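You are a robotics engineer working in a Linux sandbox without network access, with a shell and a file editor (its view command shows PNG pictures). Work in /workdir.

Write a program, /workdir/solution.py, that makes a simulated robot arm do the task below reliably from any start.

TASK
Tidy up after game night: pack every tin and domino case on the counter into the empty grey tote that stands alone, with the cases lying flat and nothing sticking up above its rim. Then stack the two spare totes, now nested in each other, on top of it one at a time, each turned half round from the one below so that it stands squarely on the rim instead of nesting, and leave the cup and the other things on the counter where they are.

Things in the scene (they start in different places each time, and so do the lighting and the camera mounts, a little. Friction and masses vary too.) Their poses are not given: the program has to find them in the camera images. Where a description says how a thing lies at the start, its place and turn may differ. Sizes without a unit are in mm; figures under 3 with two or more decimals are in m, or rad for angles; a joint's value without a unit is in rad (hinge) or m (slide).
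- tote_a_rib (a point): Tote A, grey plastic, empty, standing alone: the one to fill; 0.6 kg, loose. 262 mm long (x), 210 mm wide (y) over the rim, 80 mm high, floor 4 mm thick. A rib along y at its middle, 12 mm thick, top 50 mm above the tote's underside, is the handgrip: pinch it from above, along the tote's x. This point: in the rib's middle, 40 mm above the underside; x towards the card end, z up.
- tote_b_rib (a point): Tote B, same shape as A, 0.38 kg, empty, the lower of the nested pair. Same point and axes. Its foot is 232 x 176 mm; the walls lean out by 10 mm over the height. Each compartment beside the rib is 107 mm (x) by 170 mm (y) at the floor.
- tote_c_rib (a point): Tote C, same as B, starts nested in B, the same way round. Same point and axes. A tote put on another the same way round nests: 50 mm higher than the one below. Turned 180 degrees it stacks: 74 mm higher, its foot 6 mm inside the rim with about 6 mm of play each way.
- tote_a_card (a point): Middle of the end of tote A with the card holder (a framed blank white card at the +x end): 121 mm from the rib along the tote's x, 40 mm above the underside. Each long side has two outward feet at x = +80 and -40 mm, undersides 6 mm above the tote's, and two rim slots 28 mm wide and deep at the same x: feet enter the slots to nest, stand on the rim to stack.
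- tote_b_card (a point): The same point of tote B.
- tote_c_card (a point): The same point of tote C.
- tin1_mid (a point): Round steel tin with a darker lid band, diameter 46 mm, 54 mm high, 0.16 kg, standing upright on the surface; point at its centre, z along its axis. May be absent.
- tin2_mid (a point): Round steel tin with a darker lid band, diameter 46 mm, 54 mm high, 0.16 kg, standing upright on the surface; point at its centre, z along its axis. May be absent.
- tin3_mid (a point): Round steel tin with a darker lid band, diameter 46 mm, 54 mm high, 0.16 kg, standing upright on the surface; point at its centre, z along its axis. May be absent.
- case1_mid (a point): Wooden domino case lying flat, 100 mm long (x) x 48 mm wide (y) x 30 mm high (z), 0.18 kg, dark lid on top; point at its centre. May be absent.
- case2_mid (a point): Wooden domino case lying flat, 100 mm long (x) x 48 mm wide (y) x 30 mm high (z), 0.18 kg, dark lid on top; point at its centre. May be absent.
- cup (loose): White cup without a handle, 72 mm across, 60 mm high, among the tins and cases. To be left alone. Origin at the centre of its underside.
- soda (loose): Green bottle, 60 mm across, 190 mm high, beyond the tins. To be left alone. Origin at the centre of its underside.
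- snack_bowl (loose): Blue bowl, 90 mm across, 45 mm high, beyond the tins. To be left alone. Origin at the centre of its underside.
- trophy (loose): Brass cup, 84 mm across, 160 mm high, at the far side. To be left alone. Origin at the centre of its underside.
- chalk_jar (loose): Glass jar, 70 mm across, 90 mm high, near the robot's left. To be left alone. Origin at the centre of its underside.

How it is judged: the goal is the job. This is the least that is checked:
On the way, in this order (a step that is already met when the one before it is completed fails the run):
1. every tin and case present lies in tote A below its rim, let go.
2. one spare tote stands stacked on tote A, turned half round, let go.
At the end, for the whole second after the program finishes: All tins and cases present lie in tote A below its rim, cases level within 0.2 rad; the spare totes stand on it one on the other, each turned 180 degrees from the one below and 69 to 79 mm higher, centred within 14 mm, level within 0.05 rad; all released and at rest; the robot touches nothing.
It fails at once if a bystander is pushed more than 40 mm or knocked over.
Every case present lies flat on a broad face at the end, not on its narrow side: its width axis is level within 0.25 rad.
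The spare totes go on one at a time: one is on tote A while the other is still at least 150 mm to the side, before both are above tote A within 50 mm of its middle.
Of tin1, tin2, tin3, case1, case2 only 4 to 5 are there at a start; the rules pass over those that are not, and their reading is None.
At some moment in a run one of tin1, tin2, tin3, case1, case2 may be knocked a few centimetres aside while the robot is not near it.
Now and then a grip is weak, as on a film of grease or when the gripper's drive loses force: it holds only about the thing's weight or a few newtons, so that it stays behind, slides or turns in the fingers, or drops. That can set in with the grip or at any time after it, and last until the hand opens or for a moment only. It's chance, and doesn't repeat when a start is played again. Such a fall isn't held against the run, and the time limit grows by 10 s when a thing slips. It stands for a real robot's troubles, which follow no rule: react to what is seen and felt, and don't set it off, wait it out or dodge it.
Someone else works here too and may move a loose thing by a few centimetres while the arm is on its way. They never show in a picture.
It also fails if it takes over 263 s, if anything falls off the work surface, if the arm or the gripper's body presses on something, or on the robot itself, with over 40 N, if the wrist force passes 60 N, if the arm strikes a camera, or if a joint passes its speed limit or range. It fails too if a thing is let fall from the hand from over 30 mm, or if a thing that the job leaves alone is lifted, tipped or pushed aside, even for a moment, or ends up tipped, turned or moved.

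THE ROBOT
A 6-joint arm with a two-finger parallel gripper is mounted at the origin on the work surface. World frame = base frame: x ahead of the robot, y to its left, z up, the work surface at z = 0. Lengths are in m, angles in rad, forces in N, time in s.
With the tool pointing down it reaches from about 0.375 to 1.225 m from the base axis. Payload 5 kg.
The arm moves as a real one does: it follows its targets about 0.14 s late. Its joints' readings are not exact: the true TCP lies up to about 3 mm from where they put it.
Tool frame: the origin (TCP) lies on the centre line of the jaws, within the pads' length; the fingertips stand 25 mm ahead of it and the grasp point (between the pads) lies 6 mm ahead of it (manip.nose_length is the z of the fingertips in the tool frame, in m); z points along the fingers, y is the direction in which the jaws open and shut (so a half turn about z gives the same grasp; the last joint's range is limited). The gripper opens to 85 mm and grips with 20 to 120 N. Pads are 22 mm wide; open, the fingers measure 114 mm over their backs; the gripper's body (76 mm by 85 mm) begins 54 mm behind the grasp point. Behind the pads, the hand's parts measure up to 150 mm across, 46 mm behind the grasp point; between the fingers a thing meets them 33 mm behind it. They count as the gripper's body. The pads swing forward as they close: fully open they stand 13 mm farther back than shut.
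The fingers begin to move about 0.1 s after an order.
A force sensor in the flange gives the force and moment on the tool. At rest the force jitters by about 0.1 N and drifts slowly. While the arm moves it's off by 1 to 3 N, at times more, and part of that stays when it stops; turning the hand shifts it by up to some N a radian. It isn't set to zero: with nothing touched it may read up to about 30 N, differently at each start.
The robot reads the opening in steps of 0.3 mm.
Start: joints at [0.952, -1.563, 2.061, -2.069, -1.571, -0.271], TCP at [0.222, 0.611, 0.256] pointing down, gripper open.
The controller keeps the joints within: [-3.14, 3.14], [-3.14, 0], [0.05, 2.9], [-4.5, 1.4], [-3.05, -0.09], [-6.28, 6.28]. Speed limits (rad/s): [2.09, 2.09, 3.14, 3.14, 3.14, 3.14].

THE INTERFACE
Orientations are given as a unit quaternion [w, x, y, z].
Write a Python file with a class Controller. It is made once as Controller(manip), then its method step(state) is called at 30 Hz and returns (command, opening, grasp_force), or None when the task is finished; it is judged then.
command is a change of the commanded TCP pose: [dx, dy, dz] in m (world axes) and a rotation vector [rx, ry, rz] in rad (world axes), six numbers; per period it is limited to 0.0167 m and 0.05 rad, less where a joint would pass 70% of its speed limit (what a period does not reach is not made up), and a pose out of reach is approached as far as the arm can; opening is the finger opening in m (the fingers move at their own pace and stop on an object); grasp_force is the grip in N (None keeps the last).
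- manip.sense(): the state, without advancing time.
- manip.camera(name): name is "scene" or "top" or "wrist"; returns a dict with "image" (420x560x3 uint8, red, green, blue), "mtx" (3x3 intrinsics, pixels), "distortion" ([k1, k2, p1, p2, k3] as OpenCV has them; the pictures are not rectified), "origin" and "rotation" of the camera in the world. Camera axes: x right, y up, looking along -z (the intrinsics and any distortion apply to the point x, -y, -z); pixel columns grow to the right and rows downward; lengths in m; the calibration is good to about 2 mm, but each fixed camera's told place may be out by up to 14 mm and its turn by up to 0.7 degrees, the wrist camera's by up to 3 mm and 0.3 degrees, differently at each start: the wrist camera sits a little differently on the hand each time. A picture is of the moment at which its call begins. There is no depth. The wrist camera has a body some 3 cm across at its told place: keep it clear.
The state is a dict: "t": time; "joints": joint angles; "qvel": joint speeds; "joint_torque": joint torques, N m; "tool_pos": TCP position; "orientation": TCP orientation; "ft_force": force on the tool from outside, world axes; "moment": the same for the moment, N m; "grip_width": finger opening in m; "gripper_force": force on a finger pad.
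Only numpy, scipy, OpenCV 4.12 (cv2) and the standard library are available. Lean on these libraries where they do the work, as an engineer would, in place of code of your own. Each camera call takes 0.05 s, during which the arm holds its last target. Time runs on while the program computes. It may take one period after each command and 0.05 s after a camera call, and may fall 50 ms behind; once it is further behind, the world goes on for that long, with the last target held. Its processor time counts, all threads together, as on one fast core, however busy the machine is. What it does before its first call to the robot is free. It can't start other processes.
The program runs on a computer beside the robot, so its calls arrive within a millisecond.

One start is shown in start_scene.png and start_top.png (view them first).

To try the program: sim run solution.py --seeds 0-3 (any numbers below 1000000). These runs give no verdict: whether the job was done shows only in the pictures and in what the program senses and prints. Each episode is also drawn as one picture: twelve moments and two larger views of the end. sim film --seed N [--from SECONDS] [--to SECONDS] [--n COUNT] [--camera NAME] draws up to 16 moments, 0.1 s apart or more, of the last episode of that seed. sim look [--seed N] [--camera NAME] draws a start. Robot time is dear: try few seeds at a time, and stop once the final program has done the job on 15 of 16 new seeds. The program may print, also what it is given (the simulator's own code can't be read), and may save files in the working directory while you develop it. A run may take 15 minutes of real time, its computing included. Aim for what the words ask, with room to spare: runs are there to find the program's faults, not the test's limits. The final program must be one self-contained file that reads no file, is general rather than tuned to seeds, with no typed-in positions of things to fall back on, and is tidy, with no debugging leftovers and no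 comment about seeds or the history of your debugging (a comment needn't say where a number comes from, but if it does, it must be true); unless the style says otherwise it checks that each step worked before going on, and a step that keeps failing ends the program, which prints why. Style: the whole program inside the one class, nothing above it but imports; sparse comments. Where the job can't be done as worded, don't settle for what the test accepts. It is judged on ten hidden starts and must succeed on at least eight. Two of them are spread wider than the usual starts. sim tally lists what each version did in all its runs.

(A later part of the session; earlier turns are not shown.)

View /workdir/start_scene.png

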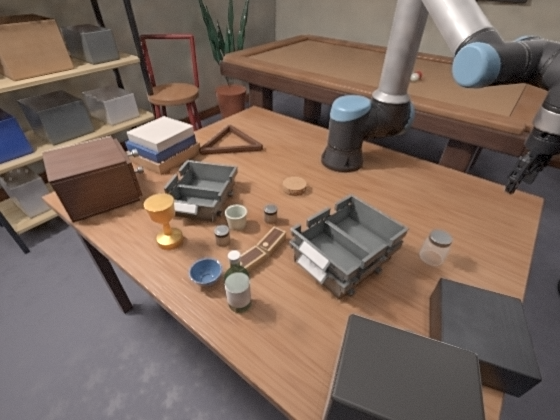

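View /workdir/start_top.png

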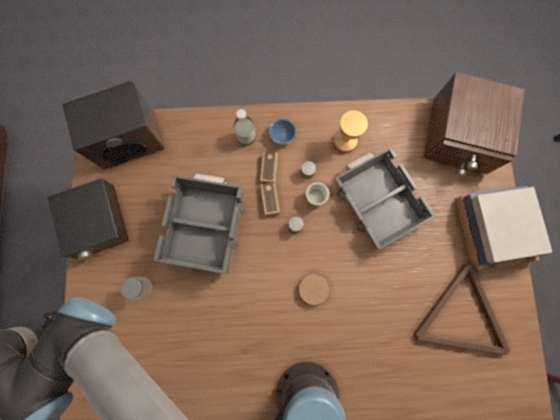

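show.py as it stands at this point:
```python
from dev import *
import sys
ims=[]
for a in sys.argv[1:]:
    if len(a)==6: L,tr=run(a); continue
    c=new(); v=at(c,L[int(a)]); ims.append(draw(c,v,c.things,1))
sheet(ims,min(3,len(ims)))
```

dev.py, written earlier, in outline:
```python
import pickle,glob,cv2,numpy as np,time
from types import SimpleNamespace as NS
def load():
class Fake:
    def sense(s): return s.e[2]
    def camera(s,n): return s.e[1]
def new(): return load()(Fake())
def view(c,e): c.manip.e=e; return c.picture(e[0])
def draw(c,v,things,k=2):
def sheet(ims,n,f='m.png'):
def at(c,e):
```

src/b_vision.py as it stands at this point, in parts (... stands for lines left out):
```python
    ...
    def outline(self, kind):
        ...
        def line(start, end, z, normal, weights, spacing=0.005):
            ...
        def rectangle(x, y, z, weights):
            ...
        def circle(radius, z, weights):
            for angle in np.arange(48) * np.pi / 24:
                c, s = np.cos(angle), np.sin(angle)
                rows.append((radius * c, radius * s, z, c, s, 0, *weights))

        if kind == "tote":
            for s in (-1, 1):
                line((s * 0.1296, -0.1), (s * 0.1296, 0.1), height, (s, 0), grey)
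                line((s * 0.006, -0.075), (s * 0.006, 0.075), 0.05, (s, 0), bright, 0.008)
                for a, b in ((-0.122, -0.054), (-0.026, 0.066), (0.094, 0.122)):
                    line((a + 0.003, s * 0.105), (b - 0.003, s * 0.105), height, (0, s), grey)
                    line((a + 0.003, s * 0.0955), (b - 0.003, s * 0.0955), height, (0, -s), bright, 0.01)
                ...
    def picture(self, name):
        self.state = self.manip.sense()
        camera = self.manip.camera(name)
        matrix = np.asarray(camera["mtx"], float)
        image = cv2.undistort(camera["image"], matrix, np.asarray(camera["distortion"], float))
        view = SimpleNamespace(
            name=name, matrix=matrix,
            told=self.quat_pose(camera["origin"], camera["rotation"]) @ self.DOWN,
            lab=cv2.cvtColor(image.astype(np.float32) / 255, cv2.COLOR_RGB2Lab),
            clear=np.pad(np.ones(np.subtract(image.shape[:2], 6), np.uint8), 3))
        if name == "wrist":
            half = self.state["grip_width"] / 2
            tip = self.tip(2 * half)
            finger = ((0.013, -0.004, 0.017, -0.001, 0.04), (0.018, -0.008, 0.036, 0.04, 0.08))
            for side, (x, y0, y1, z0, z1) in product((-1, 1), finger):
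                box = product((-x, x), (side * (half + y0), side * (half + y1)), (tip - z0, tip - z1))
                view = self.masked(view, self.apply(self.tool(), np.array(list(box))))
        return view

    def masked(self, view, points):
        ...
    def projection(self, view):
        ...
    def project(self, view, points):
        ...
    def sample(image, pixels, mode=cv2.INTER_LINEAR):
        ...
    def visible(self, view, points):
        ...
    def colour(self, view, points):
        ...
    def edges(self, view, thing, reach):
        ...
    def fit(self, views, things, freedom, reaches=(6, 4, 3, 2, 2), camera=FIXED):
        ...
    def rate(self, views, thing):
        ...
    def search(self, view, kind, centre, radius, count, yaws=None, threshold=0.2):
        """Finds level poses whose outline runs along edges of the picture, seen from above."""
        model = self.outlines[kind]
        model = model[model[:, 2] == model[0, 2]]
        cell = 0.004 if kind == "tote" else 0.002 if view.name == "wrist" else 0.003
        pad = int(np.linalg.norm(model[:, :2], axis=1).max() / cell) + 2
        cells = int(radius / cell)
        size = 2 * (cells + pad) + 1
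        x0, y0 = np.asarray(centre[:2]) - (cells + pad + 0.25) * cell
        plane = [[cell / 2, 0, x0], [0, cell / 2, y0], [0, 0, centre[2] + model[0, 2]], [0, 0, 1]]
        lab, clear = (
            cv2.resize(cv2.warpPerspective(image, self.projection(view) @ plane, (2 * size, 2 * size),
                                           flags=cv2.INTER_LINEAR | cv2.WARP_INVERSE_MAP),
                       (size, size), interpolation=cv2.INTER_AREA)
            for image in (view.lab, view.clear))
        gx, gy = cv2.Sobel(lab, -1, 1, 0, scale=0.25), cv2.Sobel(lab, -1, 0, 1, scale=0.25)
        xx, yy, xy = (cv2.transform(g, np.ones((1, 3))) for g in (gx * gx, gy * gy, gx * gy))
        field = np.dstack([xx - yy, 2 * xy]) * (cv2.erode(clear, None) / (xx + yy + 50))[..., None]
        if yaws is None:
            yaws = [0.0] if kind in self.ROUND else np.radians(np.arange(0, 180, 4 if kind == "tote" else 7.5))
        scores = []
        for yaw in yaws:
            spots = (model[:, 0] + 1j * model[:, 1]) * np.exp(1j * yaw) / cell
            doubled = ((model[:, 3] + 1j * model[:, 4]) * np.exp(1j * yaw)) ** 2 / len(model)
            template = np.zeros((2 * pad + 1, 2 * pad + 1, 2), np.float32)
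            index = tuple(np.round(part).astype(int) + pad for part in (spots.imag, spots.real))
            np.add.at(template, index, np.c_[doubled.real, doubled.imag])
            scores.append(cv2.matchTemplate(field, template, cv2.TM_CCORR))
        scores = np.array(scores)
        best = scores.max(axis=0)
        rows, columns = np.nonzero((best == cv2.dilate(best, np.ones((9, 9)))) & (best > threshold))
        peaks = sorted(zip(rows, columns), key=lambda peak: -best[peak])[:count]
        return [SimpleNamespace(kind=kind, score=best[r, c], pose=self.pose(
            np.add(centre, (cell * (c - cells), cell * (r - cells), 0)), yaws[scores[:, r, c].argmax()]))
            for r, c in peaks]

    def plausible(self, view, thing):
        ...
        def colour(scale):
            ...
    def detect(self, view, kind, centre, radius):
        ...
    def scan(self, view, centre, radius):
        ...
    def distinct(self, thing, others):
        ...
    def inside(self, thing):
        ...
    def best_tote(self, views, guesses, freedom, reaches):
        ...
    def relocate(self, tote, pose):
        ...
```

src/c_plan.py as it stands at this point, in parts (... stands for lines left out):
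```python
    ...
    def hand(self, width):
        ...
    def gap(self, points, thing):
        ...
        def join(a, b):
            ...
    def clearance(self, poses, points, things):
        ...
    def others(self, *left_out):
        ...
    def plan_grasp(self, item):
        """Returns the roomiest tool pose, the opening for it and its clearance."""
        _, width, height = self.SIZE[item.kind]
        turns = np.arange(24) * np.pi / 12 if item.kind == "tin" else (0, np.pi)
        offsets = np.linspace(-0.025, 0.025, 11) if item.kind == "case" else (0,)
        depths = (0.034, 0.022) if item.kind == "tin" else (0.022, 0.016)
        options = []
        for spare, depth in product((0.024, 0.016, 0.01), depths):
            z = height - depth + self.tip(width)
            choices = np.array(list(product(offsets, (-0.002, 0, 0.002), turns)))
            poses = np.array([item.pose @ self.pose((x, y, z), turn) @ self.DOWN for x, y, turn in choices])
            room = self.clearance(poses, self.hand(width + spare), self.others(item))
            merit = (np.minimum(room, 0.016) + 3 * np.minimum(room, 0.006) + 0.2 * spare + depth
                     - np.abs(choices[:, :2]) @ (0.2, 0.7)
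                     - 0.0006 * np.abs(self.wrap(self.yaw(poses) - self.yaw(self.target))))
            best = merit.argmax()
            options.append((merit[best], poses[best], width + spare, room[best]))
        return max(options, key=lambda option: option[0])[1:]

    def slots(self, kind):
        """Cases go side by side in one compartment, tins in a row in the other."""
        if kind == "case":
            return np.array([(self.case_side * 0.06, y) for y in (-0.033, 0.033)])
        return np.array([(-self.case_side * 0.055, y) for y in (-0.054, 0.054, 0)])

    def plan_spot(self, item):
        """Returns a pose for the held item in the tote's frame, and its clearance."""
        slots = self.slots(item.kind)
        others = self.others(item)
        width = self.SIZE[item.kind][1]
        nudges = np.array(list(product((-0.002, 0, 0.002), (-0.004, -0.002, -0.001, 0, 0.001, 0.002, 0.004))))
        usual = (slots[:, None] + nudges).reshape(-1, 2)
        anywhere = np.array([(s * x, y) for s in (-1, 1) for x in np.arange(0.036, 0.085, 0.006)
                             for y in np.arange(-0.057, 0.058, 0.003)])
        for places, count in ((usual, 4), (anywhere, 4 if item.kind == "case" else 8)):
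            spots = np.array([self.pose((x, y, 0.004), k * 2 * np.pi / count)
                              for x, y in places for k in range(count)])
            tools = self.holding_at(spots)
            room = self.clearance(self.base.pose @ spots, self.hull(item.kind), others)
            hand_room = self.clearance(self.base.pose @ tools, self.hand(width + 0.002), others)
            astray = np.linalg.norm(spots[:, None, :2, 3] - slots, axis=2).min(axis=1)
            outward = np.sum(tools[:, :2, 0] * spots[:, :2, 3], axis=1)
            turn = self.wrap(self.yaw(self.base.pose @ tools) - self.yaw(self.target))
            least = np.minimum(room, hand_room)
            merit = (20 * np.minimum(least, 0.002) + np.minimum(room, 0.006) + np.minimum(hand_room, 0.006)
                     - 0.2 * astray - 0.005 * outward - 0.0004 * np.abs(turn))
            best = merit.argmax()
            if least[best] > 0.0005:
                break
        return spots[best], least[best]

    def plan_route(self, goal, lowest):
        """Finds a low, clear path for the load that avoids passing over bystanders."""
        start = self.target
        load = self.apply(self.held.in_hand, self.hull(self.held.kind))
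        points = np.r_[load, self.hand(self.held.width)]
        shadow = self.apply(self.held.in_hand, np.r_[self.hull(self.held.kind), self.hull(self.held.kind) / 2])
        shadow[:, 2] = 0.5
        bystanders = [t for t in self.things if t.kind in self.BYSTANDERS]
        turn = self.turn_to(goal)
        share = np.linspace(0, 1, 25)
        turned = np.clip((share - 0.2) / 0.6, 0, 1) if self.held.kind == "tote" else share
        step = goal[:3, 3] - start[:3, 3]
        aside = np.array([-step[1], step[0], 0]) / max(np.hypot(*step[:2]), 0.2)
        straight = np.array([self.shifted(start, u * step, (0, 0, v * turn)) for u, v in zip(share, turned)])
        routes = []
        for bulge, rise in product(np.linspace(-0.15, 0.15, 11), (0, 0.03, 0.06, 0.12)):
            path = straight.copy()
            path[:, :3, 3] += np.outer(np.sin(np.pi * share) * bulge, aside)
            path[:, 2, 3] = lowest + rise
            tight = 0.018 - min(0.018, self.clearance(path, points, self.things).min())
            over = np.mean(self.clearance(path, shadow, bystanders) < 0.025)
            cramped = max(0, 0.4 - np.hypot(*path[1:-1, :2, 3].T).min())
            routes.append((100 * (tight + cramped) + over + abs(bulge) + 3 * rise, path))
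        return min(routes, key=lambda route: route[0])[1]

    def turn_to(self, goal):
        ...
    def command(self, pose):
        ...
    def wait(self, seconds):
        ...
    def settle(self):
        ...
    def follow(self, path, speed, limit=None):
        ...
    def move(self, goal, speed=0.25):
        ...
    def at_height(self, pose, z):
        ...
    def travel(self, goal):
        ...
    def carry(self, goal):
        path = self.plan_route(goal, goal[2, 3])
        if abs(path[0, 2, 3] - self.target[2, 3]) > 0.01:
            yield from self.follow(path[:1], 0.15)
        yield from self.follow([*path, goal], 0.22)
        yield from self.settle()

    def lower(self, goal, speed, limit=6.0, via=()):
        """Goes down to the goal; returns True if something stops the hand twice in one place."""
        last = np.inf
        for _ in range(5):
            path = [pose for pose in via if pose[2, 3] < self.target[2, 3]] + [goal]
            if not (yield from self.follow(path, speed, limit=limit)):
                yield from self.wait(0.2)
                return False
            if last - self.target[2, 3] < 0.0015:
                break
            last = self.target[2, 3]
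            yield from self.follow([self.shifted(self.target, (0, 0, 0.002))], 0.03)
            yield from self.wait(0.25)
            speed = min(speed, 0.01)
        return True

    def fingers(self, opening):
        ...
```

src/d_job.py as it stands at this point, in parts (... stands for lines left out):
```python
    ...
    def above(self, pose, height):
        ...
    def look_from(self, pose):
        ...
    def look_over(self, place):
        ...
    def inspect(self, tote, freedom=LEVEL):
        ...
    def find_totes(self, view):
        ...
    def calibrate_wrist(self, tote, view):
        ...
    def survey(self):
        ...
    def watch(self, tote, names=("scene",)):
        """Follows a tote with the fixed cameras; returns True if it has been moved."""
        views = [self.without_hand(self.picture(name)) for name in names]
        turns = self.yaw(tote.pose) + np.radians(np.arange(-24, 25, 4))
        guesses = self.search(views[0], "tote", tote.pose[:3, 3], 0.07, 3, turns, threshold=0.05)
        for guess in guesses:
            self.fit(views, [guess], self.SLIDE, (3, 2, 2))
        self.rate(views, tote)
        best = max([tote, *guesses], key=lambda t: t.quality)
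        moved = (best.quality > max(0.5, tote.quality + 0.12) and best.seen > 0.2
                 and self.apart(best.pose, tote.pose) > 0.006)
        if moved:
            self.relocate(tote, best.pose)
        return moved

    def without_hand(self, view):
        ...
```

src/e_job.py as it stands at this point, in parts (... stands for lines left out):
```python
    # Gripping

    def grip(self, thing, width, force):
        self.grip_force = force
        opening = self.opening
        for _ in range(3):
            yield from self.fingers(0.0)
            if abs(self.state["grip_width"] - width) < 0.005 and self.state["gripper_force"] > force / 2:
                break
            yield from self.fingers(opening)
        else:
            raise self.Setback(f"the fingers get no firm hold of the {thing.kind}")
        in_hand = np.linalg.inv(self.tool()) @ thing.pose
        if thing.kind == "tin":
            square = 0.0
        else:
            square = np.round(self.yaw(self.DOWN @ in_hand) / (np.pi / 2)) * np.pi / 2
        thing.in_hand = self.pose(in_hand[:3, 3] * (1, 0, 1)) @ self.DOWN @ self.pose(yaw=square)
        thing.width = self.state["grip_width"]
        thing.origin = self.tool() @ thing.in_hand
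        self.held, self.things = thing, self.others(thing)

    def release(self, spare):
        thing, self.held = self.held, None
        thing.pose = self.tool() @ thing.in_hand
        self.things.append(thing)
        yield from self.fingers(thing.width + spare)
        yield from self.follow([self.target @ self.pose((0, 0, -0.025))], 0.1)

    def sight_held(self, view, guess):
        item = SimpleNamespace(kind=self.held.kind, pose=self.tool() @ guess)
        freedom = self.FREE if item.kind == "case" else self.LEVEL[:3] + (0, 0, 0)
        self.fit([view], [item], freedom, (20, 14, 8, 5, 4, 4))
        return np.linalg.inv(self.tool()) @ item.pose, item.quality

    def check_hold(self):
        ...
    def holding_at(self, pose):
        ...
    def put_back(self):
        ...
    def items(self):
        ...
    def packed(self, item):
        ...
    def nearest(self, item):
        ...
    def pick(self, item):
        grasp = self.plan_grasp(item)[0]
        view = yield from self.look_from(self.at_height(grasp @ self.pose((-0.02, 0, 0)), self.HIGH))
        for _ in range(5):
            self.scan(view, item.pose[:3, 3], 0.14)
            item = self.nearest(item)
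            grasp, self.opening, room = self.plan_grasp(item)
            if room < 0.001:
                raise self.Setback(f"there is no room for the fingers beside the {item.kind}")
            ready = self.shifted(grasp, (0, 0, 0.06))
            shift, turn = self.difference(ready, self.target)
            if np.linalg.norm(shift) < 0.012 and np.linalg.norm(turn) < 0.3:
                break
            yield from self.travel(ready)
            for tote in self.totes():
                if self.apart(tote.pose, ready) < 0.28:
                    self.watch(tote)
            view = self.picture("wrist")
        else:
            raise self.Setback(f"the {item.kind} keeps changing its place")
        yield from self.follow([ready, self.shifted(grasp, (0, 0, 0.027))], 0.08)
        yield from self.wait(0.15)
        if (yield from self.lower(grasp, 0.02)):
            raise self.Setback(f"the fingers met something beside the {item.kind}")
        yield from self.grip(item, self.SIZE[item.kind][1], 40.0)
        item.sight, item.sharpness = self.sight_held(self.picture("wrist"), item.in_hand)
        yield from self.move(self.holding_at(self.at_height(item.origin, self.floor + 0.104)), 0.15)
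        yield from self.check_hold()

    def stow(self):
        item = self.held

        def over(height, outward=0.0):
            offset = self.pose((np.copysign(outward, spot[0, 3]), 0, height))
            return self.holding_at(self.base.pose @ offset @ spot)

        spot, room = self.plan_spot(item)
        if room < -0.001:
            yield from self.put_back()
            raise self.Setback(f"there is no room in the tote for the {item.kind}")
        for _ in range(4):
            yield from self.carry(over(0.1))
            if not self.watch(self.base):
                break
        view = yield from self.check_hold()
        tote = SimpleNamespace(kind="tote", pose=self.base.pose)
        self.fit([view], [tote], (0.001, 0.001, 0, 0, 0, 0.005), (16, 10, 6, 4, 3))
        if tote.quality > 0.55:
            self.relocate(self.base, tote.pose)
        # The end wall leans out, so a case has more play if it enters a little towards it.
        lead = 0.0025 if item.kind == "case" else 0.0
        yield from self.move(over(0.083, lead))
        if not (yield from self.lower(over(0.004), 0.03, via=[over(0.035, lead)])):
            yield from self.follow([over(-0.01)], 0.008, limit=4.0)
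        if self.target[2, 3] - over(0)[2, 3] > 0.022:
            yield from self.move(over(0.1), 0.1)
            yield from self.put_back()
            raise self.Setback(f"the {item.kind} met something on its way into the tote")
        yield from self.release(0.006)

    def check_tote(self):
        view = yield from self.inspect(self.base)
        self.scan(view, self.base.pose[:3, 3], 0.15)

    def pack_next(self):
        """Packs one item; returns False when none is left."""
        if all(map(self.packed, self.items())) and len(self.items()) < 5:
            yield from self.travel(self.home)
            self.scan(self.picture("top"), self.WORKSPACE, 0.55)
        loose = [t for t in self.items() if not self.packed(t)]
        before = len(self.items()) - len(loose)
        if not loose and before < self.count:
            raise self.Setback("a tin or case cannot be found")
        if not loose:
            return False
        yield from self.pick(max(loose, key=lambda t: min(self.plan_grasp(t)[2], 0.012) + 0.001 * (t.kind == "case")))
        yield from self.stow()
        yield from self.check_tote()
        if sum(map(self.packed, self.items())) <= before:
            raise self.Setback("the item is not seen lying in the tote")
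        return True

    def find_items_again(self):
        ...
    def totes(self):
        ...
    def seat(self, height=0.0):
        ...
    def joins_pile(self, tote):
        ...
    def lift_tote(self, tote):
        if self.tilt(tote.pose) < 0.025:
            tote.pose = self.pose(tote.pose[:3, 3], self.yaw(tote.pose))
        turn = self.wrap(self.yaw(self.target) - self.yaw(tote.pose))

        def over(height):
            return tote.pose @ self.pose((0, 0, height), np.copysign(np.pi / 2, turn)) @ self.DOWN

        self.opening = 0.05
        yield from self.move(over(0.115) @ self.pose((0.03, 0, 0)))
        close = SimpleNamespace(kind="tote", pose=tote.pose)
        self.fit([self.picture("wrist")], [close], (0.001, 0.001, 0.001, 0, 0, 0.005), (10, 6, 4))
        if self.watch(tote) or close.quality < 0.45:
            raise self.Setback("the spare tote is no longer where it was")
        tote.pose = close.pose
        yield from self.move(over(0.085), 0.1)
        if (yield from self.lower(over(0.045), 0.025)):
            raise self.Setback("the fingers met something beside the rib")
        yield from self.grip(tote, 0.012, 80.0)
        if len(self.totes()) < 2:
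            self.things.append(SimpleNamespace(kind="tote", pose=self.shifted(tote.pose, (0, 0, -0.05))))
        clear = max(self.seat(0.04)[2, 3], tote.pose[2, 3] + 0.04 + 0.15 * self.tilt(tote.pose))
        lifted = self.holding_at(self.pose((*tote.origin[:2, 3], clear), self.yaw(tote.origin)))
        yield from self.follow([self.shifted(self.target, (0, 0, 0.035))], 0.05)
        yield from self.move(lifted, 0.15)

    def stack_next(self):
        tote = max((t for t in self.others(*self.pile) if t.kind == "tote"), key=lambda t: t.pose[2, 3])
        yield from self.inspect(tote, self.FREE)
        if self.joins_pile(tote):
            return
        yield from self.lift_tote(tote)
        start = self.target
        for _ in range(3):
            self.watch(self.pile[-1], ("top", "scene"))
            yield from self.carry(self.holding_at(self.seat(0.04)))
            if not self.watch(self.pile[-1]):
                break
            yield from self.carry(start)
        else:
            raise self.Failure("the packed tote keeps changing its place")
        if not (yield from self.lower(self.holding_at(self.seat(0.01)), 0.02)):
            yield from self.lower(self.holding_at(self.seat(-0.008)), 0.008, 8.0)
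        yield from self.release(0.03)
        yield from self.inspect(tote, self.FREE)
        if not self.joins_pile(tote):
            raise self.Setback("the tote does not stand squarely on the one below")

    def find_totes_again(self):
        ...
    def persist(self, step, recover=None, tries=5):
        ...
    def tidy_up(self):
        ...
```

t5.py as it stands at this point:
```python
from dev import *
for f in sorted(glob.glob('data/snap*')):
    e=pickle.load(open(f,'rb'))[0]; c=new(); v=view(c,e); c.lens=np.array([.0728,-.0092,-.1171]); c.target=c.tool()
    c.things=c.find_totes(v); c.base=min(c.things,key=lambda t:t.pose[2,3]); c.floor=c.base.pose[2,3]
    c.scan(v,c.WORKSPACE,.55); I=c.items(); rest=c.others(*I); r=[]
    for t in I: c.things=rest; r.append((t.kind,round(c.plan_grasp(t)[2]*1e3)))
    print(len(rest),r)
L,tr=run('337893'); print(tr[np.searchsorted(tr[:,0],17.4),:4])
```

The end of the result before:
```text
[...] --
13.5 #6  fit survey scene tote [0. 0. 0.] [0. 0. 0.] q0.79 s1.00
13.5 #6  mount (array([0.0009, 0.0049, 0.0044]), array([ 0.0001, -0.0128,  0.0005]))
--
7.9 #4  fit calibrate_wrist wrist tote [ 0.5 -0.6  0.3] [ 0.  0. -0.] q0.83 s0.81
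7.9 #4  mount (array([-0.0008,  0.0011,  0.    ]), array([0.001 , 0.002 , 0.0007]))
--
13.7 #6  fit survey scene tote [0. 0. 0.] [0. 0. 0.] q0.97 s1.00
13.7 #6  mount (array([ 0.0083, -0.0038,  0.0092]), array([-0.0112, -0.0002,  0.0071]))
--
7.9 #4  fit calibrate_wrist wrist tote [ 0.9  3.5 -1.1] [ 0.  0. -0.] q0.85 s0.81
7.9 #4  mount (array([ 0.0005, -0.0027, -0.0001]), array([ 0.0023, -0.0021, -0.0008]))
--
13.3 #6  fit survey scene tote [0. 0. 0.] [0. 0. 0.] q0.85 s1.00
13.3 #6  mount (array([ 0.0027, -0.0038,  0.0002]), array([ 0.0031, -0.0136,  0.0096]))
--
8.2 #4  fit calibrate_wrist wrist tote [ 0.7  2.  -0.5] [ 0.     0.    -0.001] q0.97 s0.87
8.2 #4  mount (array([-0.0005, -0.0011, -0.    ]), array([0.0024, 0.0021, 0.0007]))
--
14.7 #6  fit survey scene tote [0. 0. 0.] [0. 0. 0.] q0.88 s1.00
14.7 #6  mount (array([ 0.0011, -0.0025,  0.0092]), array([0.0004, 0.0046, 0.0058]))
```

```bash
cd /workdir; python3 show.py 355381 11 15 18 21 314236 38 39 43 44 333558 39 41 44 45; grep -E "GRIP|RELEASE|IN TOTE|sight" data/run_314236.log | head -24 | cut -c1-220;  grep -E "GRIP|RELEASE|IN TOTE|sight|scan wrist 6" data/run_333558.log | head -28| cut -c1-220; python3 - <<'E'
from dev import *
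L,tr=run('355381'); print(tr[-14:,[0,3,4,5,6,10,11]])
for n in ('314236','333558','357187'):
  L,tr=run(n); h=(tr[:,11]>20); d=np.abs(np.diff(tr[:,11]))>1.5
  print(n,sorted({round(tr[i,0]) for i in range(25,len(d)-25) if d[i] and h[i-20] and h[i+20]}))
E
```

View /workdir/m.png

```text
23.8 #10 GRIP case (698.2 46.8 -3.4 y2.867 t0.000) w 47.4 f 43 room 38.5
23.8 #11  fit sight_held wrist case [ 0.6 -0.5  2.2] [-0.007  0.003  0.001] q1.00 s0.31
25.2 #12  fit sight_held wrist case [ 0.1  0.  -0.1] [ 0.002 -0.005  0.   ] q1.00 s0.31
27.2 #14  fit sight_held wrist case [ 0.  -0.1 -0.1] [-0.004 -0.001  0.001] q1.00 s0.31
31.9 #14 RELEASE case (60.3 29.2 4.0 y-3.142 t0.001)
36.0 #15 IN TOTE case(60.9 28.6 3.7 y3.136 t0.000)
42.7 #18 GRIP case (593.6 56.3 -3.4 y-0.058 t0.000) w 47.4 f 42 room 16.9
42.7 #19  fit sight_held wrist case [ 0.8 -0.2  3.3] [-0.007 -0.     0.003] q1.00 s0.44
44.1 #20  fit sight_held wrist case [-0.  -0.1 -0. ] [-0.003 -0.     0.001] q1.00 s0.44
45.7 #22  fit sight_held wrist case [-0.  0.  0.] [0.001 0.001 0.001] q1.00 s0.44
50.5 #22 RELEASE case (60.4 -36.7 3.6 y0.000 t0.001)
54.6 #23 IN TOTE case(61.4 -33.5 3.7 y-3.119 t0.000) case(53.3 32.2 3.7 y3.121 t0.000)
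61.4 #26 GRIP tin (544.1 -38.8 -3.4 y0.000 t0.000) w 45.1 f 41 room 18.6
61.4 #27  fit sight_held wrist tin [-2.3 -3.3 -9.1] [0. 0. 0.] q0.79 s0.29
62.8 #28  fit sight_held wrist tin [-1.4 -4.1 -9.7] [0. 0. 0.] q0.62 s0.50
65.6 #30  fit sight_held wrist tin [-0.   0.3  0.7] [0. 0. 0.] q0.67 s0.50
71.4 #30 RELEASE tin (-55.1 -54.1 -5.7 y1.571 t0.000)
74.7 #31 IN TOTE tin(-55.3 -51.0 3.6 y0.442 t0.000) case(53.4 -33.6 3.6 y-3.119 t0.000) case(53.3 32.1 3.6 y3.122 t0.000)
81.5 #34 GRIP tin (654.9 -71.5 -3.4 y-0.000 t0.000) w 45.1 f 41 room 26.4
81.5 #35  fit sight_held wrist tin [ 5.9 13.2 29.6] [0. 0. 0.] q0.58 s0.15
82.9 #36  fit sight_held wrist tin [ -2.8  -4.4 -10.6] [0. 0. 0.] q0.67 s0.17
86.3 #38  fit sight_held wrist tin [-12.8 -42.2 -91.3] [0. 0. 0.] q0.54 s0.81
92.4 #38 RELEASE tin (-55.1 0.9 -5.7 y1.571 t0.000)
95.4 #39 IN TOTE tin(-67.4 56.7 3.6 y0.441 t0.000) tin(-55.4 -50.8 3.6 y0.441 t0.000) case(61.3 -33.3 3.6 y-3.119 t0.000) case(53.2 32.4 3.6 y3.120 t0.000)
23.9 #11 GRIP case (606.0 -64.5 -5.6 y0.068 t0.000) w 47.4 f 42 room 16.2
23.9 #12  fit sight_held wrist case [ 0.8 -0.   3.1] [-0.009  0.004 -0.   ] q1.00 s0.22
25.3 #13  fit sight_held wrist case [-0.1  0.  -0. ] [ 0.002  0.001 -0.001] q1.00 s0.22
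27.9 #15  fit sight_held wrist case [0.4 0.1 0.2] [ 0.003 -0.007  0.001] q1.00 s0.22
32.5 #15 RELEASE case (60.3 -28.9 3.9 y0.000 t0.001)
36.6 #16 IN TOTE case(61.4 -30.2 2.6 y-3.141 t0.000)
39.0 #17 scan wrist 6 cup(741.7 43.5 -5.6 y-0.000 t0.000) 0.71/1.00 case(711.4 -55.5 -5.6 y0.201 t0.000) 0.75/0.97 case(584.9 -171.4 -5.6 y2.011 t0.000) 0.47/0.75
40.4 #18 scan wrist 6 case(711.8 -54.4 -5.6 y0.201 t0.000) 0.70/0.84
43.8 #18 GRIP case (711.8 -54.4 -5.6 y0.201 t0.000) w 47.4 f 43 room 21.8
43.8 #19  fit sight_held wrist case [ 0.8 -0.1  4.1] [-0.023 -0.007  0.   ] q1.00 s0.44
45.2 #20  fit sight_held wrist case [-0.8 -0.7 -2.1] [-0.023  0.034 -0.001] q1.00 s0.45
48.6 #22  fit sight_held wrist case [-1.1 -0.1 -1.8] [-0.003  0.047 -0.003] q1.00 s0.45
53.0 #22 RELEASE case (60.2 35.1 6.2 y0.000 t0.000)
57.1 #23 scan wrist 6 case(555.2 301.6 -1.6 y2.921 t0.000) 0.82/0.91 case(567.6 388.5 -1.6 y2.935 t0.000) 0.75/0.84
57.1 #23 IN TOTE case(66.0 -53.9 2.8 y3.130 t0.000) case(60.2 33.7 2.8 y-3.139 t0.000)
59.2 #24 scan wrist 6 tin(538.5 14.2 -5.6 y0.000 t0.000) 0.85/0.98 tin(458.7 -51.0 -5.6 y0.000 t0.000) 0.81/1.00
60.5 #25 scan wrist 6 tin(538.7 14.7 -5.6 y-0.000 t0.000) 0.90/0.88
63.9 #25 GRIP tin (538.7 14.7 -5.6 y-0.000 t0.000) w 45.1 f 41 room 44.1
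63.9 #26  fit sight_held wrist tin [ -2.   -9.3 -19.1] [0. 0. 0.] q0.96 s0.50
65.3 #27  fit sight_held wrist tin [ 3.  17.2 34.6] [0. 0. 0.] q0.67 s0.17
68.0 #29  fit sight_held wrist tin [-14.3   0.3 -33.9] [0. 0. 0.] q0.91 s0.48
72.5 #29 RELEASE tin (-54.7 0.2 6.1 y0.000 t0.001)
76.6 #30 scan wrist 6 case(555.1 301.6 -1.6 y2.921 t0.000) 0.82/0.91 case(567.6 388.6 -1.6 y2.938 t0.000) 0.75/0.84 tin(445.9 381.5 -1.6 y0.000 t0.000) 0.65/0.92
76.6 #30 IN TOTE case(65.9 -54.0 2.7 y3.129 t0.000) case(60.1 33.8 2.7 y-3.137 t0.000) tin(-57.5 1.6 2.7 y0.208 t0.000)
78.8 #31 scan wrist 6 tin(458.7 -50.4 -5.6 y-0.000 t0.000) 0.84/0.98
80.2 #33 scan wrist 6 tin(458.9 -49.9 -5.6 y0.000 t0.000) 0.93/0.90
83.6 #33 GRIP tin (458.9 -49.9 -5.6 y0.000 t0.000) w 45.1 f 40 room 46.6
83.6 #34  fit sight_held wrist tin [ 1.9 17.4 37.8] [0. 0. 0.] q0.50 s0.12
[[48.725   0.0558  2.0937  9.4399  6.7042  0.0451 40.9835]
 [48.7583  0.0548  2.4567 10.0444  6.7322  0.0451 40.9837]
 [48.7917  0.0538  2.6655  9.4979  6.8217  0.0451 40.9827]
 [48.825   0.0528  2.3311  8.1825  7.0703  0.0451 40.9844]
 [48.8583  0.0519  2.5311  8.0257  7.3598  0.0451 40.9943]
 [48.8917  0.0509  2.0042  8.0398  6.8921  0.0451 41.0046]
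 [48.925   0.0499  2.6159  7.1936  7.6725  0.0451 41.0156]
 [48.9583  0.049   2.5487  7.1427  7.5694  0.0451 41.0233]
 [48.9917  0.048   2.6754  7.231   7.3763  0.0451 41.0234]
 [49.025   0.047   3.2849  7.1852  7.3632  0.0451 41.0232]
 [49.0583  0.046   3.018   7.6442  7.7436  0.0451 41.0231]
 [49.0917  0.045   3.229   7.784   7.1804  0.0451 41.0242]
 [49.125   0.044   2.8297  7.9804  7.0452  0.0451 41.0234]
 [49.1583  0.043  -4.2182 15.4546 44.3005  0.0451 44.7186]]
314236 [109]
333558 []
357187 []
```

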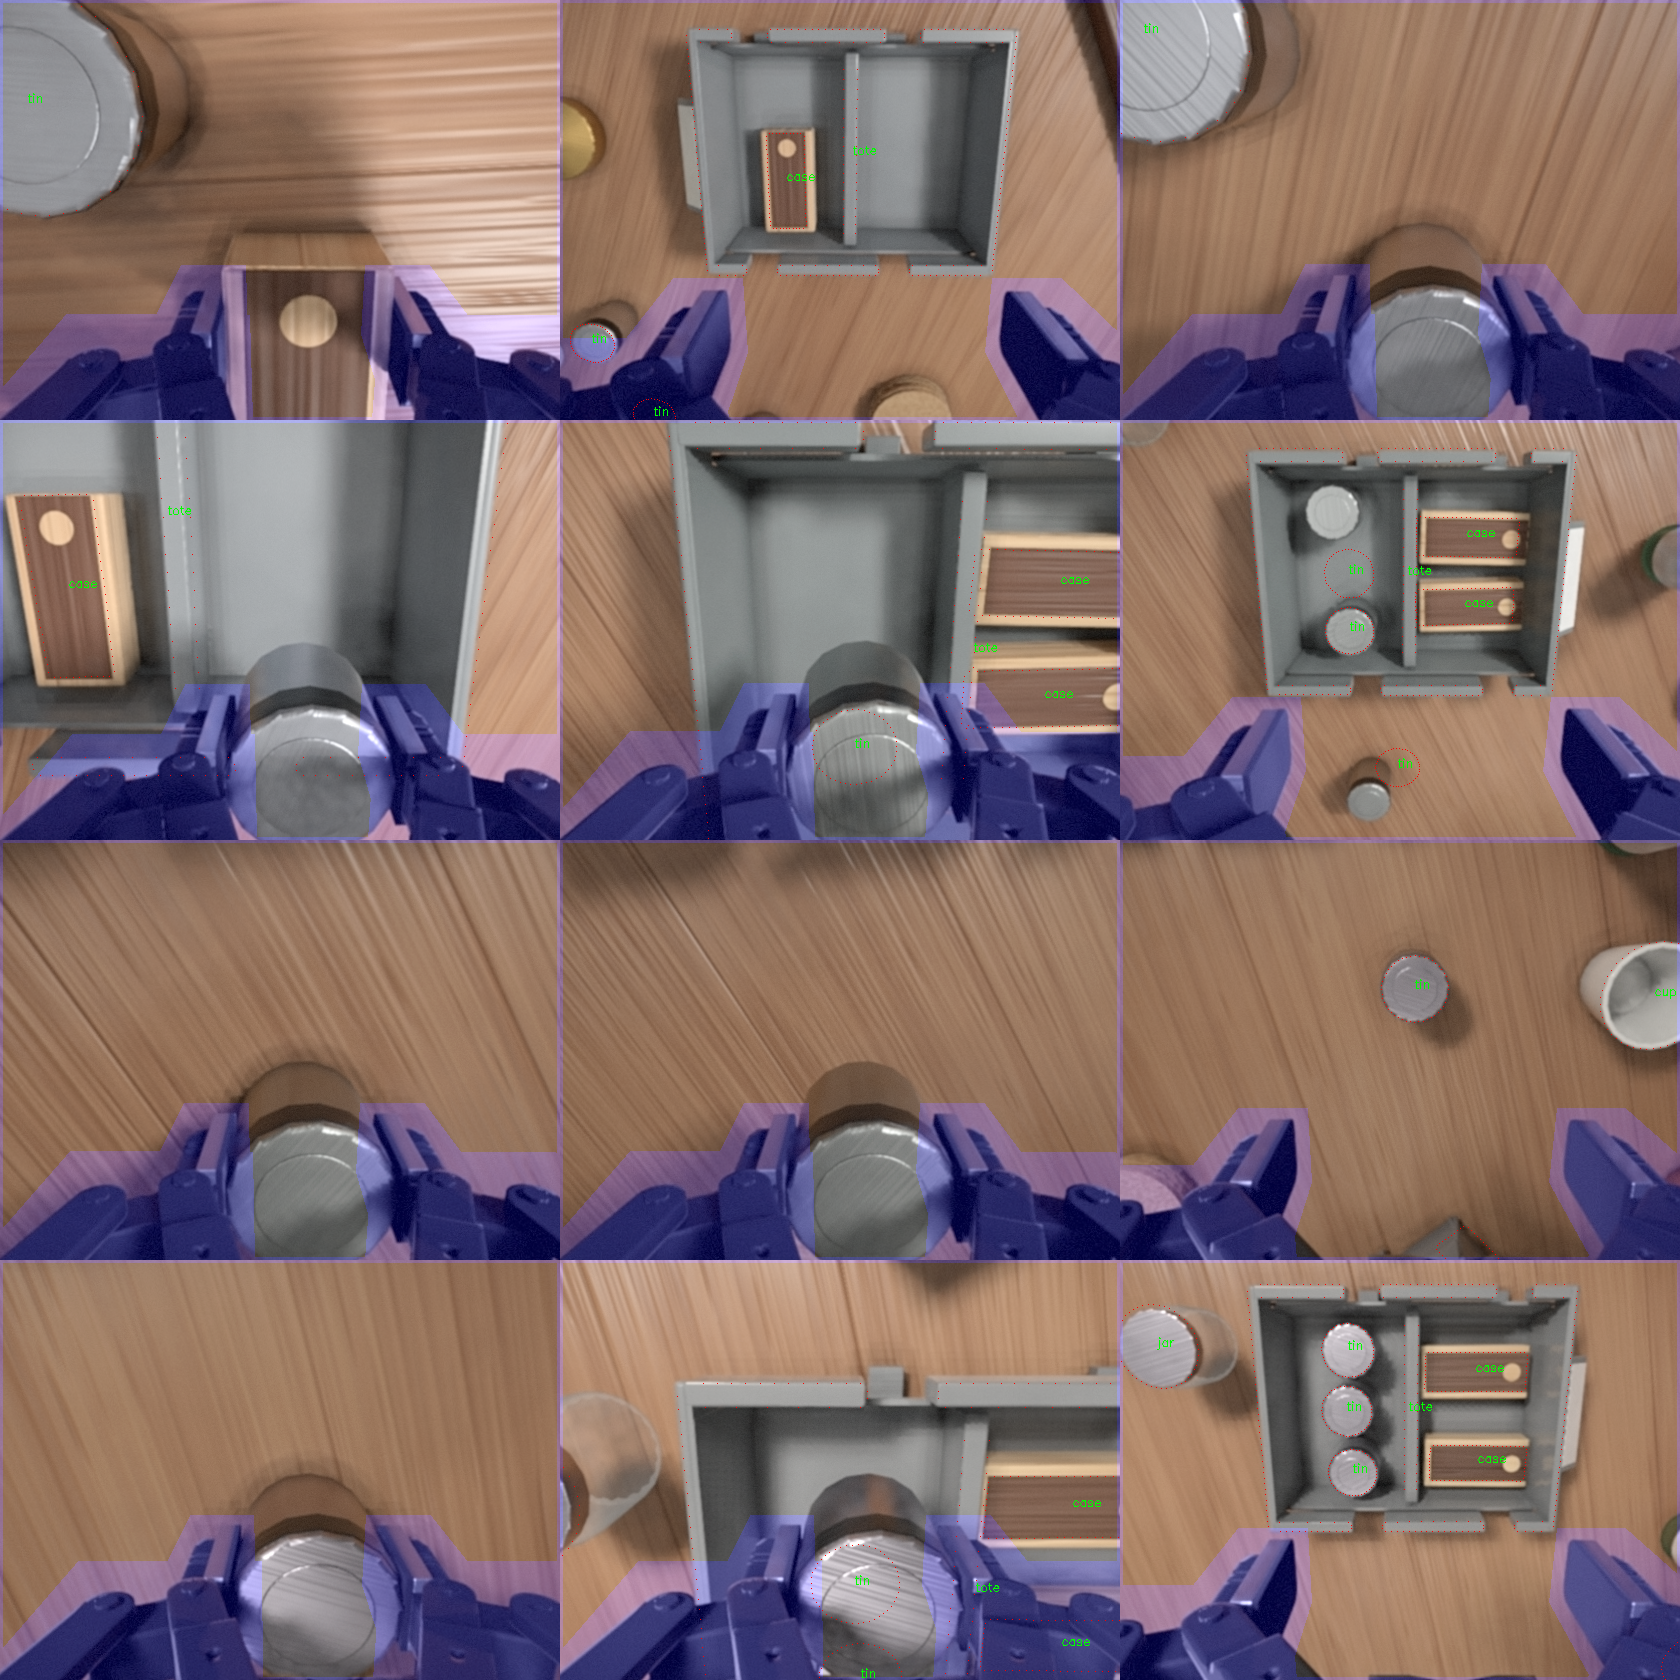

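```bash
cd /workdir; cat > t6.py <<'E'
from dev import *
for n in ('357187','337893','314236'):
    L,tr=run(n); c=new(); V=[]
    for i,e in enumerate(L):
        if e[0]=='wrist' and i>1 and e[2]['t']<(80 if n!='314236' else 47):
            v=at(c,e)
            if c.held: v=c.masked(v,c.apply(c.tool()@c.held.in_hand,c.hull(c.held.kind)*1.1))
            V.append(v)
    at(c,L[9]); A=c.base; cup=[t for t in c.things if t.kind=='cup'][0]; m0=c.outlines['tote'].copy()
    for s in (1,.996,.992,.988):
        c.outlines['tote']=m0*np.r_[s,s,np.ones(7)]; c.mounts['wrist']=np.eye(4)
        c.fit(V[:3],[A],c.LEVEL,(10,8,6,4,3,2,2),(.002,.002,.0005)+(.003,)*3); z3=A.pose[2,3]; q3=A.quality
        u=NS(kind='tote',pose=A.pose); c.fit(V[:1],[u],c.FREE)
        c.fit(V,[A],c.LEVEL,(4,3,3)); c.fit(V,[cup],c.LEVEL,(6,4,3,3))
        E=np.concatenate([(lambda r:r[2][r[3]>.5])(c.edges(v,A,4)) for v in V])
        print(n,s,'z3 %.1f q%.2f zall %.1f cup %.1f err %.3f tilt %.3f'%(z3*1e3,q3,A.pose[2,3]*1e3,cup.pose[2,3]*1e3,np.median(abs(E)),c.tilt(u.pose)),*c.difference(c.mounts['wrist'],np.eye(4)))
E
python3 t6.py
```

```text
357187 1 z3 -2.1 q0.97 zall -2.0 cup 0.8 err 0.394 tilt 0.009 [-0.0005 -0.0011 -0.    ] [0.0024 0.0021 0.0007]
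357187 0.996 z3 -0.7 q0.96 zall -0.6 cup 2.0 err 0.406 tilt 0.009 [-0.0005 -0.0008 -0.    ] [0.0024 0.0023 0.0008]
357187 0.992 z3 0.7 q0.95 zall 0.9 cup 3.4 err 0.422 tilt 0.009 [-0.0006 -0.0005 -0.    ] [0.0023 0.0026 0.0008]
357187 0.988 z3 2.1 q0.95 zall 2.4 cup 5.2 err 0.451 tilt 0.009 [-0.0006 -0.0002 -0.    ] [0.0023 0.0028 0.0009]
337893 1 z3 -4.4 q0.85 zall -4.6 cup -6.2 err 0.414 tilt 0.006 [ 0.0004 -0.0027 -0.0001] [ 0.0023 -0.002  -0.0008]
337893 0.996 z3 -3.0 q0.86 zall -3.4 cup -5.6 err 0.446 tilt 0.006 [ 0.0005 -0.0023 -0.    ] [ 0.0026 -0.0021 -0.0008]
337893 0.992 z3 -1.5 q0.86 zall -2.0 cup -5.1 err 0.477 tilt 0.006 [ 0.0005 -0.0018 -0.    ] [ 0.0031 -0.002  -0.0007]
337893 0.988 z3 -0.1 q0.86 zall -0.4 cup -4.6 err 0.482 tilt 0.005 [ 0.0005 -0.0014 -0.    ] [ 0.0033 -0.0019 -0.0007]
314236 1 z3 -3.4 q0.00 zall 1.7 cup 2.2 err 1.400 tilt 0.000 [0. 0. 0.] [0. 0. 0.]
314236 0.996 z3 1.7 q0.00 zall 1.8 cup 2.2 err 1.054 tilt 0.000 [0. 0. 0.] [0. 0. 0.]
314236 0.992 z3 1.8 q0.00 zall 2.2 cup 2.2 err 1.122 tilt 0.000 [0. 0. 0.] [0. 0. 0.]
314236 0.988 z3 2.2 q0.00 zall 2.7 cup 2.3 err 1.316 tilt 0.000 [0. 0. 0.] [0. 0. 0.]
```

```bash
cd /workdir; python3 - <<'E'
def rep(s,a,b):
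    assert a in s,a
    return s.replace(a,b)
s=open('src/b_vision.py').read()
s=s.replace("s * 0.1296","s * 0.1293").replace("s * 0.105)","s * 0.1048)").replace("s * 0.0955","s * 0.0953")
s=rep(s,"((0.013, -0.004, 0.017, -0.001, 0.04), (0.018, -0.008, 0.036, 0.04, 0.08))","((0.013, -0.001, 0.017, -0.001, 0.04), (0.018, -0.001, 0.036, 0.04, 0.08))")
a=s.index("        xx, yy, xy ="); b=s.index("        if yaws is None")
s=s[:a]+'''        signed = np.all(model[:, 6] == 1)
        if signed:
            field = np.dstack([gx[..., 0], gy[..., 0]]) / np.sqrt(gx[..., :1] ** 2 + gy[..., :1] ** 2 + 30)
        else:
            xx, yy, xy = (cv2.transform(g, np.ones((1, 3))) for g in (gx * gx, gy * gy, gx * gy))
            field = np.dstack([xx - yy, 2 * xy]) / (xx + yy + 50)[..., None]
        field *= cv2.erode(clear, None)[..., None]
'''+s[b:]
s=rep(s,"doubled = ((model[:, 3] + 1j * model[:, 4]) * np.exp(1j * yaw)) ** 2 / len(model)","normals = ((model[:, 3] + 1j * model[:, 4]) * np.exp(1j * yaw)) ** (1 if signed else 2)")
s=rep(s,"np.c_[doubled.real, doubled.imag])","np.c_[normals.real, normals.imag] / len(model))")
open('src/b_vision.py','w').write(s)

s=open('src/c_plan.py').read()
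s=rep(s,"(0.034, 0.022) if item.kind == \"tin\" else (0.022, 0.016)","(0.032, 0.019) if item.kind == \"tin\" else (0.021, 0.015)")
a=s.index("    def slots"); b=s.index("    def plan_route")
s=s[:a]+'''    def slots(self, kind):
        """Cases go side by side in one compartment, tins in a row in the other."""
        if kind == "case":
            return np.array([(self.case_side * 0.06, y) for y in (-0.032, 0.034)])
        return np.array([(-self.case_side * 0.055, y) for y in (-0.055, 0, 0.055)])

    def plan_spot(self, item, in_hand):
        """Returns a pose for the item in the tote's frame, and its clearance."""
        slots, others = self.slots(item.kind), self.others(item)
        hand = self.hand(self.SIZE[item.kind][1] + 0.002)
        quarters = np.arange(4) * np.pi / 2
        usual = product([(x, y + dy) for x, y in slots for dy in np.linspace(-0.003, 0.003, 7)],
                        quarters[::2] if item.kind == "case" else quarters[1::2])
        anywhere = product([(s * x, y) for s in (-1, 1) for x in np.arange(0.036, 0.085, 0.006)
                            for y in np.arange(-0.057, 0.058, 0.003)], quarters)
        for choices in (usual, anywhere):
            spots = np.array([self.pose((*place, 0.004), yaw) for place, yaw in choices])
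            tools = self.holding_at(spots, in_hand)
            room = np.minimum(self.clearance(self.base.pose @ spots, self.hull(item.kind), others),
                              self.clearance(self.base.pose @ tools, hand, others))
            astray = np.linalg.norm(spots[:, None, :2, 3] - slots, axis=2) + 0.008 * np.arange(len(slots))
            # Facing the filled slots lets the camera check them before the item goes down.
            facing = -tools[:, 1, 0] - 5 * tools[:, 0, 0] * spots[:, 0, 3]
            best = np.argmax(30 * np.minimum(room, 0.002) + np.minimum(room, 0.005)
                             - 0.5 * astray.min(axis=1) + 0.001 * facing)
            if room[best] > 0.0005:
                break
        return spots[best], room[best]

'''+s[b:]
s=rep(s,"def lower(self, goal, speed, limit=6.0, via=()):","def lower(self, goal, speed=0.018, limit=5.0, via=()):")
open('src/c_plan.py','w').write(s)

s=open('src/d_job.py').read()
s=rep(s,"self.apart(best.pose, tote.pose) > 0.006","self.apart(best.pose, tote.pose) > 0.009")
open('src/d_job.py','w').write(s)

s=open('src/e_job.py').read()
a=s.index("    def sight_held"); b=s.index("    # Packing")
s=s[:a]+'''    def sight_held(self, view, guess, freedom, reaches):
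        item = SimpleNamespace(kind=self.held.kind, pose=self.tool() @ guess)
        self.fit([view], [item], freedom, reaches)
        return np.linalg.inv(self.tool()) @ item.pose, item.quality

    def check_hold(self):
        """Notes how far the item has slid down in the fingers, and whether it still hangs straight."""
        item = self.held
        view = self.picture("wrist")
        freedom = (0.001, 0.001, 0.01, 0.1, 0.1, 0) if item.kind == "case" else (0, 0, 0.03, 0, 0, 0)
        sight, quality = self.sight_held(view, item.sight, freedom, (30, 20, 12, 8, 5, 4))
        shift, turn = self.difference(sight, item.sight)
        item.sag = np.clip(shift[2] + 0.05 * np.linalg.norm(turn), 0, 0.025)
        item.straight = quality > item.sharpness - 0.45 and np.linalg.norm(turn) < 0.15
        return self.masked(view, self.apply(self.tool() @ sight, self.hull(item.kind) * 1.08))

    def holding_at(self, pose, in_hand=None):
        """The tool pose that brings the held thing to a pose."""
        return pose @ np.linalg.inv(self.held.in_hand if in_hand is None else in_hand)

    def put_back(self, reason):
        place = self.holding_at(self.held.origin)
        if self.apart(place, self.target) > 0.02:
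            yield from self.carry(self.at_height(place, self.target[2, 3] + 0.02))
        yield from self.move(self.shifted(place, (0, 0, 0.05)), 0.1)
        yield from self.lower(self.shifted(place, (0, 0, -0.005)))
        yield from self.release(0.012)
        raise self.Setback(reason)

'''+s[b:]
s=rep(s,"self.lower(grasp, 0.02)","self.lower(grasp)")
s=rep(s,"self.shifted(grasp, (0, 0, 0.027))], 0.08)","self.at_height(grasp, top + 0.028)], 0.1)")
s=rep(s,"            ready = self.shifted(grasp, (0, 0, 0.06))","            top = item.pose[2, 3] + self.SIZE[item.kind][2]\n            ready = self.at_height(grasp, top + 0.065)")
a=s.index("        item.sight, item.sharp"); b=s.index("    def check_tote")
s=s[:a]+'''        item.sight, item.sharpness = self.sight_held(
            self.picture("wrist"), item.in_hand, self.FREE if item.kind == "case" else self.SLIDE, (10, 8, 5, 4))
        yield from self.move(self.holding_at(self.at_height(item.origin, self.floor + 0.104)), 0.15)
        self.check_hold()
        if not item.straight or item.sag > 0.009:
            yield from self.put_back(f"the {item.kind} is slipping in the fingers")

    def neighbours_in_place(self, view, place):
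        neighbours = [SimpleNamespace(kind=t.kind, pose=t.pose) for t in self.items()
                      if self.inside(t) and self.apart(t.pose, place) < 0.1]
        for neighbour in neighbours:
            before = neighbour.pose
            self.fit([view], [neighbour], (0.001, 0.001, 0, 0, 0, 0.02), (6, 4, 3))
            if neighbour.quality < 0.6 or self.apart(neighbour.pose, before) > 0.0035:
                return False
        return True

    def stow(self):
        item = self.held

        def over(height, outward=0.0):
            offset = self.pose((np.copysign(outward, spot[0, 3]), 0, height))
            return self.holding_at(self.base.pose @ offset @ spot)

        spot, room = self.plan_spot(item, item.in_hand)
        for _ in range(4):
            yield from self.carry(over(0.102 + item.sag))
            if not self.watch(self.base):
                break
        view = self.check_hold()
        tote = SimpleNamespace(kind="tote", pose=self.base.pose)
        self.fit([view], [tote], (0.001, 0.001, 0, 0, 0, 0.005), (12, 8, 6, 4, 3))
        if tote.quality > 0.55:
            self.relocate(self.base, tote.pose)
        if tote.quality <= 0.55 or not self.neighbours_in_place(view, self.base.pose @ spot):
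            middle = self.base.pose @ self.pose((spot[0, 3], 0, 0.22), self.yaw(spot))
            yield from self.move(self.holding_at(middle) @ self.pose((-0.03 if item.kind == "tin" else -0.06, 0, 0)))
            view = self.check_hold()
            self.locate(view, self.base, self.LEVEL)
            self.scan(view, self.base.pose[:3, 3], 0.15)
            spot, room = self.plan_spot(item, item.in_hand)
            yield from self.carry(self.at_height(over(0), self.target[2, 3]))
        if room < -0.001:
            yield from self.put_back(f"there is no room in the tote for the {item.kind}")
        if item.kind == "case" and not item.straight:
            yield from self.put_back("the case turned in the fingers")
        # The end wall leans out, so a case has more play if it enters a little towards it.
        lead = 0.0025 if item.kind == "case" else 0.0
        yield from self.move(over(0.06 + item.sag, lead), 0.12)
        if not (yield from self.lower(over(0.003 + item.sag), via=[over(0.035, lead)])):
            yield from self.follow([over(-0.005)], 0.008, limit=4.0)
        if self.target[2, 3] - over(0)[2, 3] > 0.02 + item.sag:
            yield from self.move(over(0.115), 0.1)
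            yield from self.put_back(f"the {item.kind} met something on its way into the tote")
        yield from self.release(0.006)

'''+s[b:]
s=rep(s,'''        yield from self.pick(max(loose, key=lambda t: min(self.plan_grasp(t)[2], 0.012) + 0.001 * (t.kind == "case")))
''','''        item = self.choose(loose)
        in_the_way = self.packed(item)
        yield from self.pick(item)
''')
s=rep(s,'''        if sum(map(self.packed, self.items())) <= before:
''','''        if in_the_way:
            raise self.Setback(f"a {item.kind} in the tote had to be moved to make room")
        if sum(map(self.packed, self.items())) <= before:
''')
s=rep(s,'''    def pack_next(self):''','''    def choose(self, loose):
        """The loose item that is easiest to grasp, or a packed one that lies in its way."""
        grasps = [(item, *self.plan_grasp(item)) for item in loose]
        item, grasp, _, _ = max(grasps, key=lambda g: min(g[3], 0.012) + 0.001 * (g[0].kind == "case"))
        in_hand = self.squared(item, grasp)
        movable = [t for t in self.items() if self.packed(t)]
        if self.plan_spot(item, in_hand)[1] > 0.0005:
            return item

        def astray(thing):
            place = (np.linalg.inv(self.base.pose) @ thing.pose)[:2, 3]
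            return np.linalg.norm(self.slots(thing.kind) - place, axis=1).min()

        return max((t for t in movable if self.plan_grasp(t)[2] > 0), key=astray, default=item)

    def pack_next(self):''')
a=s.index("        in_hand = np.linalg.inv(self.tool()) @ thing.pose"); b=s.index("        thing.width =")
s=s[:a]+"        thing.in_hand = self.squared(thing, self.tool())\n"+s[b:]
s=rep(s,'''    def grip(self''','''    def squared(self, thing, tool):
        """The thing's pose in the tool frame once the jaws have centred and aligned it."""
        in_hand = np.linalg.inv(tool) @ thing.pose
        yaw = 0 if thing.kind == "tin" else self.yaw(self.DOWN @ in_hand)
        return self.pose(in_hand[:3, 3] * (1, 0, 1)) @ self.DOWN @ self.pose(yaw=yaw - self.wrap(yaw, np.pi / 2))

    def grip(self''')
s=rep(s,"over(0.085), 0.1","over(0.08), 0.1"); s=rep(s,"self.lower(over(0.045), 0.025)","self.lower(over(0.04))")
s=rep(s,"self.seat(0.01)), 0.02)","self.seat(0.008)))")
open('src/e_job.py','w').write(s)
E
cat > t7.py <<'E'
from dev import *
import sys
S=[]
for f in sorted(glob.glob('data/snap*')):
    e=pickle.load(open(f,'rb'))[0]; c=new(); v=view(c,e)
    print([(round(float(t.score),2),round(float(t.quality),2)) for t in c.detect(v,'case',c.WORKSPACE,.55)],[round(float(t.score),2) for t in c.search(v,'case',c.WORKSPACE,.55,5)])
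for n,I in (('314236',(23,31,39)),('333558',(17,23))):
    L,tr=run(n)
    for i in I:
        c=new(); v=at(c,L[i]); print([((np.linalg.inv(c.base.pose)@t.pose)[:2,3],round(float(t.score),2),t.quality.round(2)) for t in c.detect(v,'case',np.r_[c.tool()[:2,3],c.floor+.004],.15)])
E
python3 t7.py
```

```text
[(0.77, 0.95), (0.68, 0.81), (0.67, 0.91), (0.67, 0.84), (0.66, 0.81)] [0.77, 0.77, 0.68, 0.67, 0.67]
[(0.76, 0.86), (0.72, 0.89), (0.66, 0.73), (0.66, 0.81), (0.65, 0.78), (0.64, 0.73), (0.63, 0.78)] [0.76, 0.72, 0.72, 0.7, 0.68]
[(0.78, 0.83), (0.69, 0.78), (0.63, 0.73), (0.62, 0.75), (0.6, 0.66), (0.6, 0.8)] [0.78, 0.69, 0.69, 0.68, 0.63]
[(0.88, 1.0), (0.82, 0.97), (0.73, 0.89), (0.67, 0.83), (0.6, 0.69), (0.6, 0.66)] [0.88, 0.82, 0.73, 0.67, 0.64]
[(0.81, 0.98), (0.72, 1.0), (0.68, 0.86)] [0.81, 0.75, 0.72, 0.68, 0.67]
[(0.88, 1.0), (0.72, 0.88), (0.63, 0.69)] [0.88, 0.72, 0.71, 0.7, 0.65]
[(0.85, 0.98), (0.73, 0.83)] [0.85, 0.78, 0.73, 0.72, 0.66]
[(0.79, 0.98), (0.76, 0.86), (0.66, 0.7)] [0.79, 0.76, 0.71, 0.68, 0.66]
[(0.73, 0.73), (0.71, 0.8), (0.71, 0.94), (0.66, 0.78), (0.65, 0.66), (0.64, 0.75)] [0.73, 0.73, 0.71, 0.71, 0.66]
[(0.75, 0.92), (0.64, 0.7), (0.62, 0.78)] [0.75, 0.69, 0.69, 0.65, 0.65]
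[(0.69, 0.84), (0.67, 0.86), (0.62, 0.69)] [0.69, 0.68, 0.67, 0.65, 0.64]
[(0.85, 0.97), (0.85, 0.95), (0.67, 0.8), (0.62, 0.81), (0.59, 0.69)] [0.85, 0.85, 0.67, 0.62, 0.61]
[(array([ 0.0621, -0.0383]), 0.83, np.float64(0.94)), (array([0.0635, 0.0271]), 0.77, np.float64(0.97))]
[(array([ 0.0624, -0.0332]), 0.85, np.float64(0.92)), (array([0.0623, 0.0321]), 0.76, np.float64(0.91)), (array([0.0749, 0.0319]), 0.63, np.float64(0.67))]
[(array([ 0.0618, -0.0344]), 0.83, np.float64(0.94)), (array([0.0616, 0.031 ]), 0.8, np.float64(0.95))]
[(array([ 0.2992, -0.3669]), 0.7, np.float64(0.78)), (array([ 0.1903, -0.4966]), 0.63, np.float64(0.79)), (array([ 0.2814, -0.3747]), 0.6, np.float64(0.67))]
[(array([ 0.0679, -0.0524]), 0.9, np.float64(0.94)), (array([0.0646, 0.035 ]), 0.77, np.float64(0.84)), (array([ 0.0561, -0.0523]), 0.71, np.float64(0.78)), (array([0.0752, 0.0351]), 0.64, np.float64(0.66))]
```

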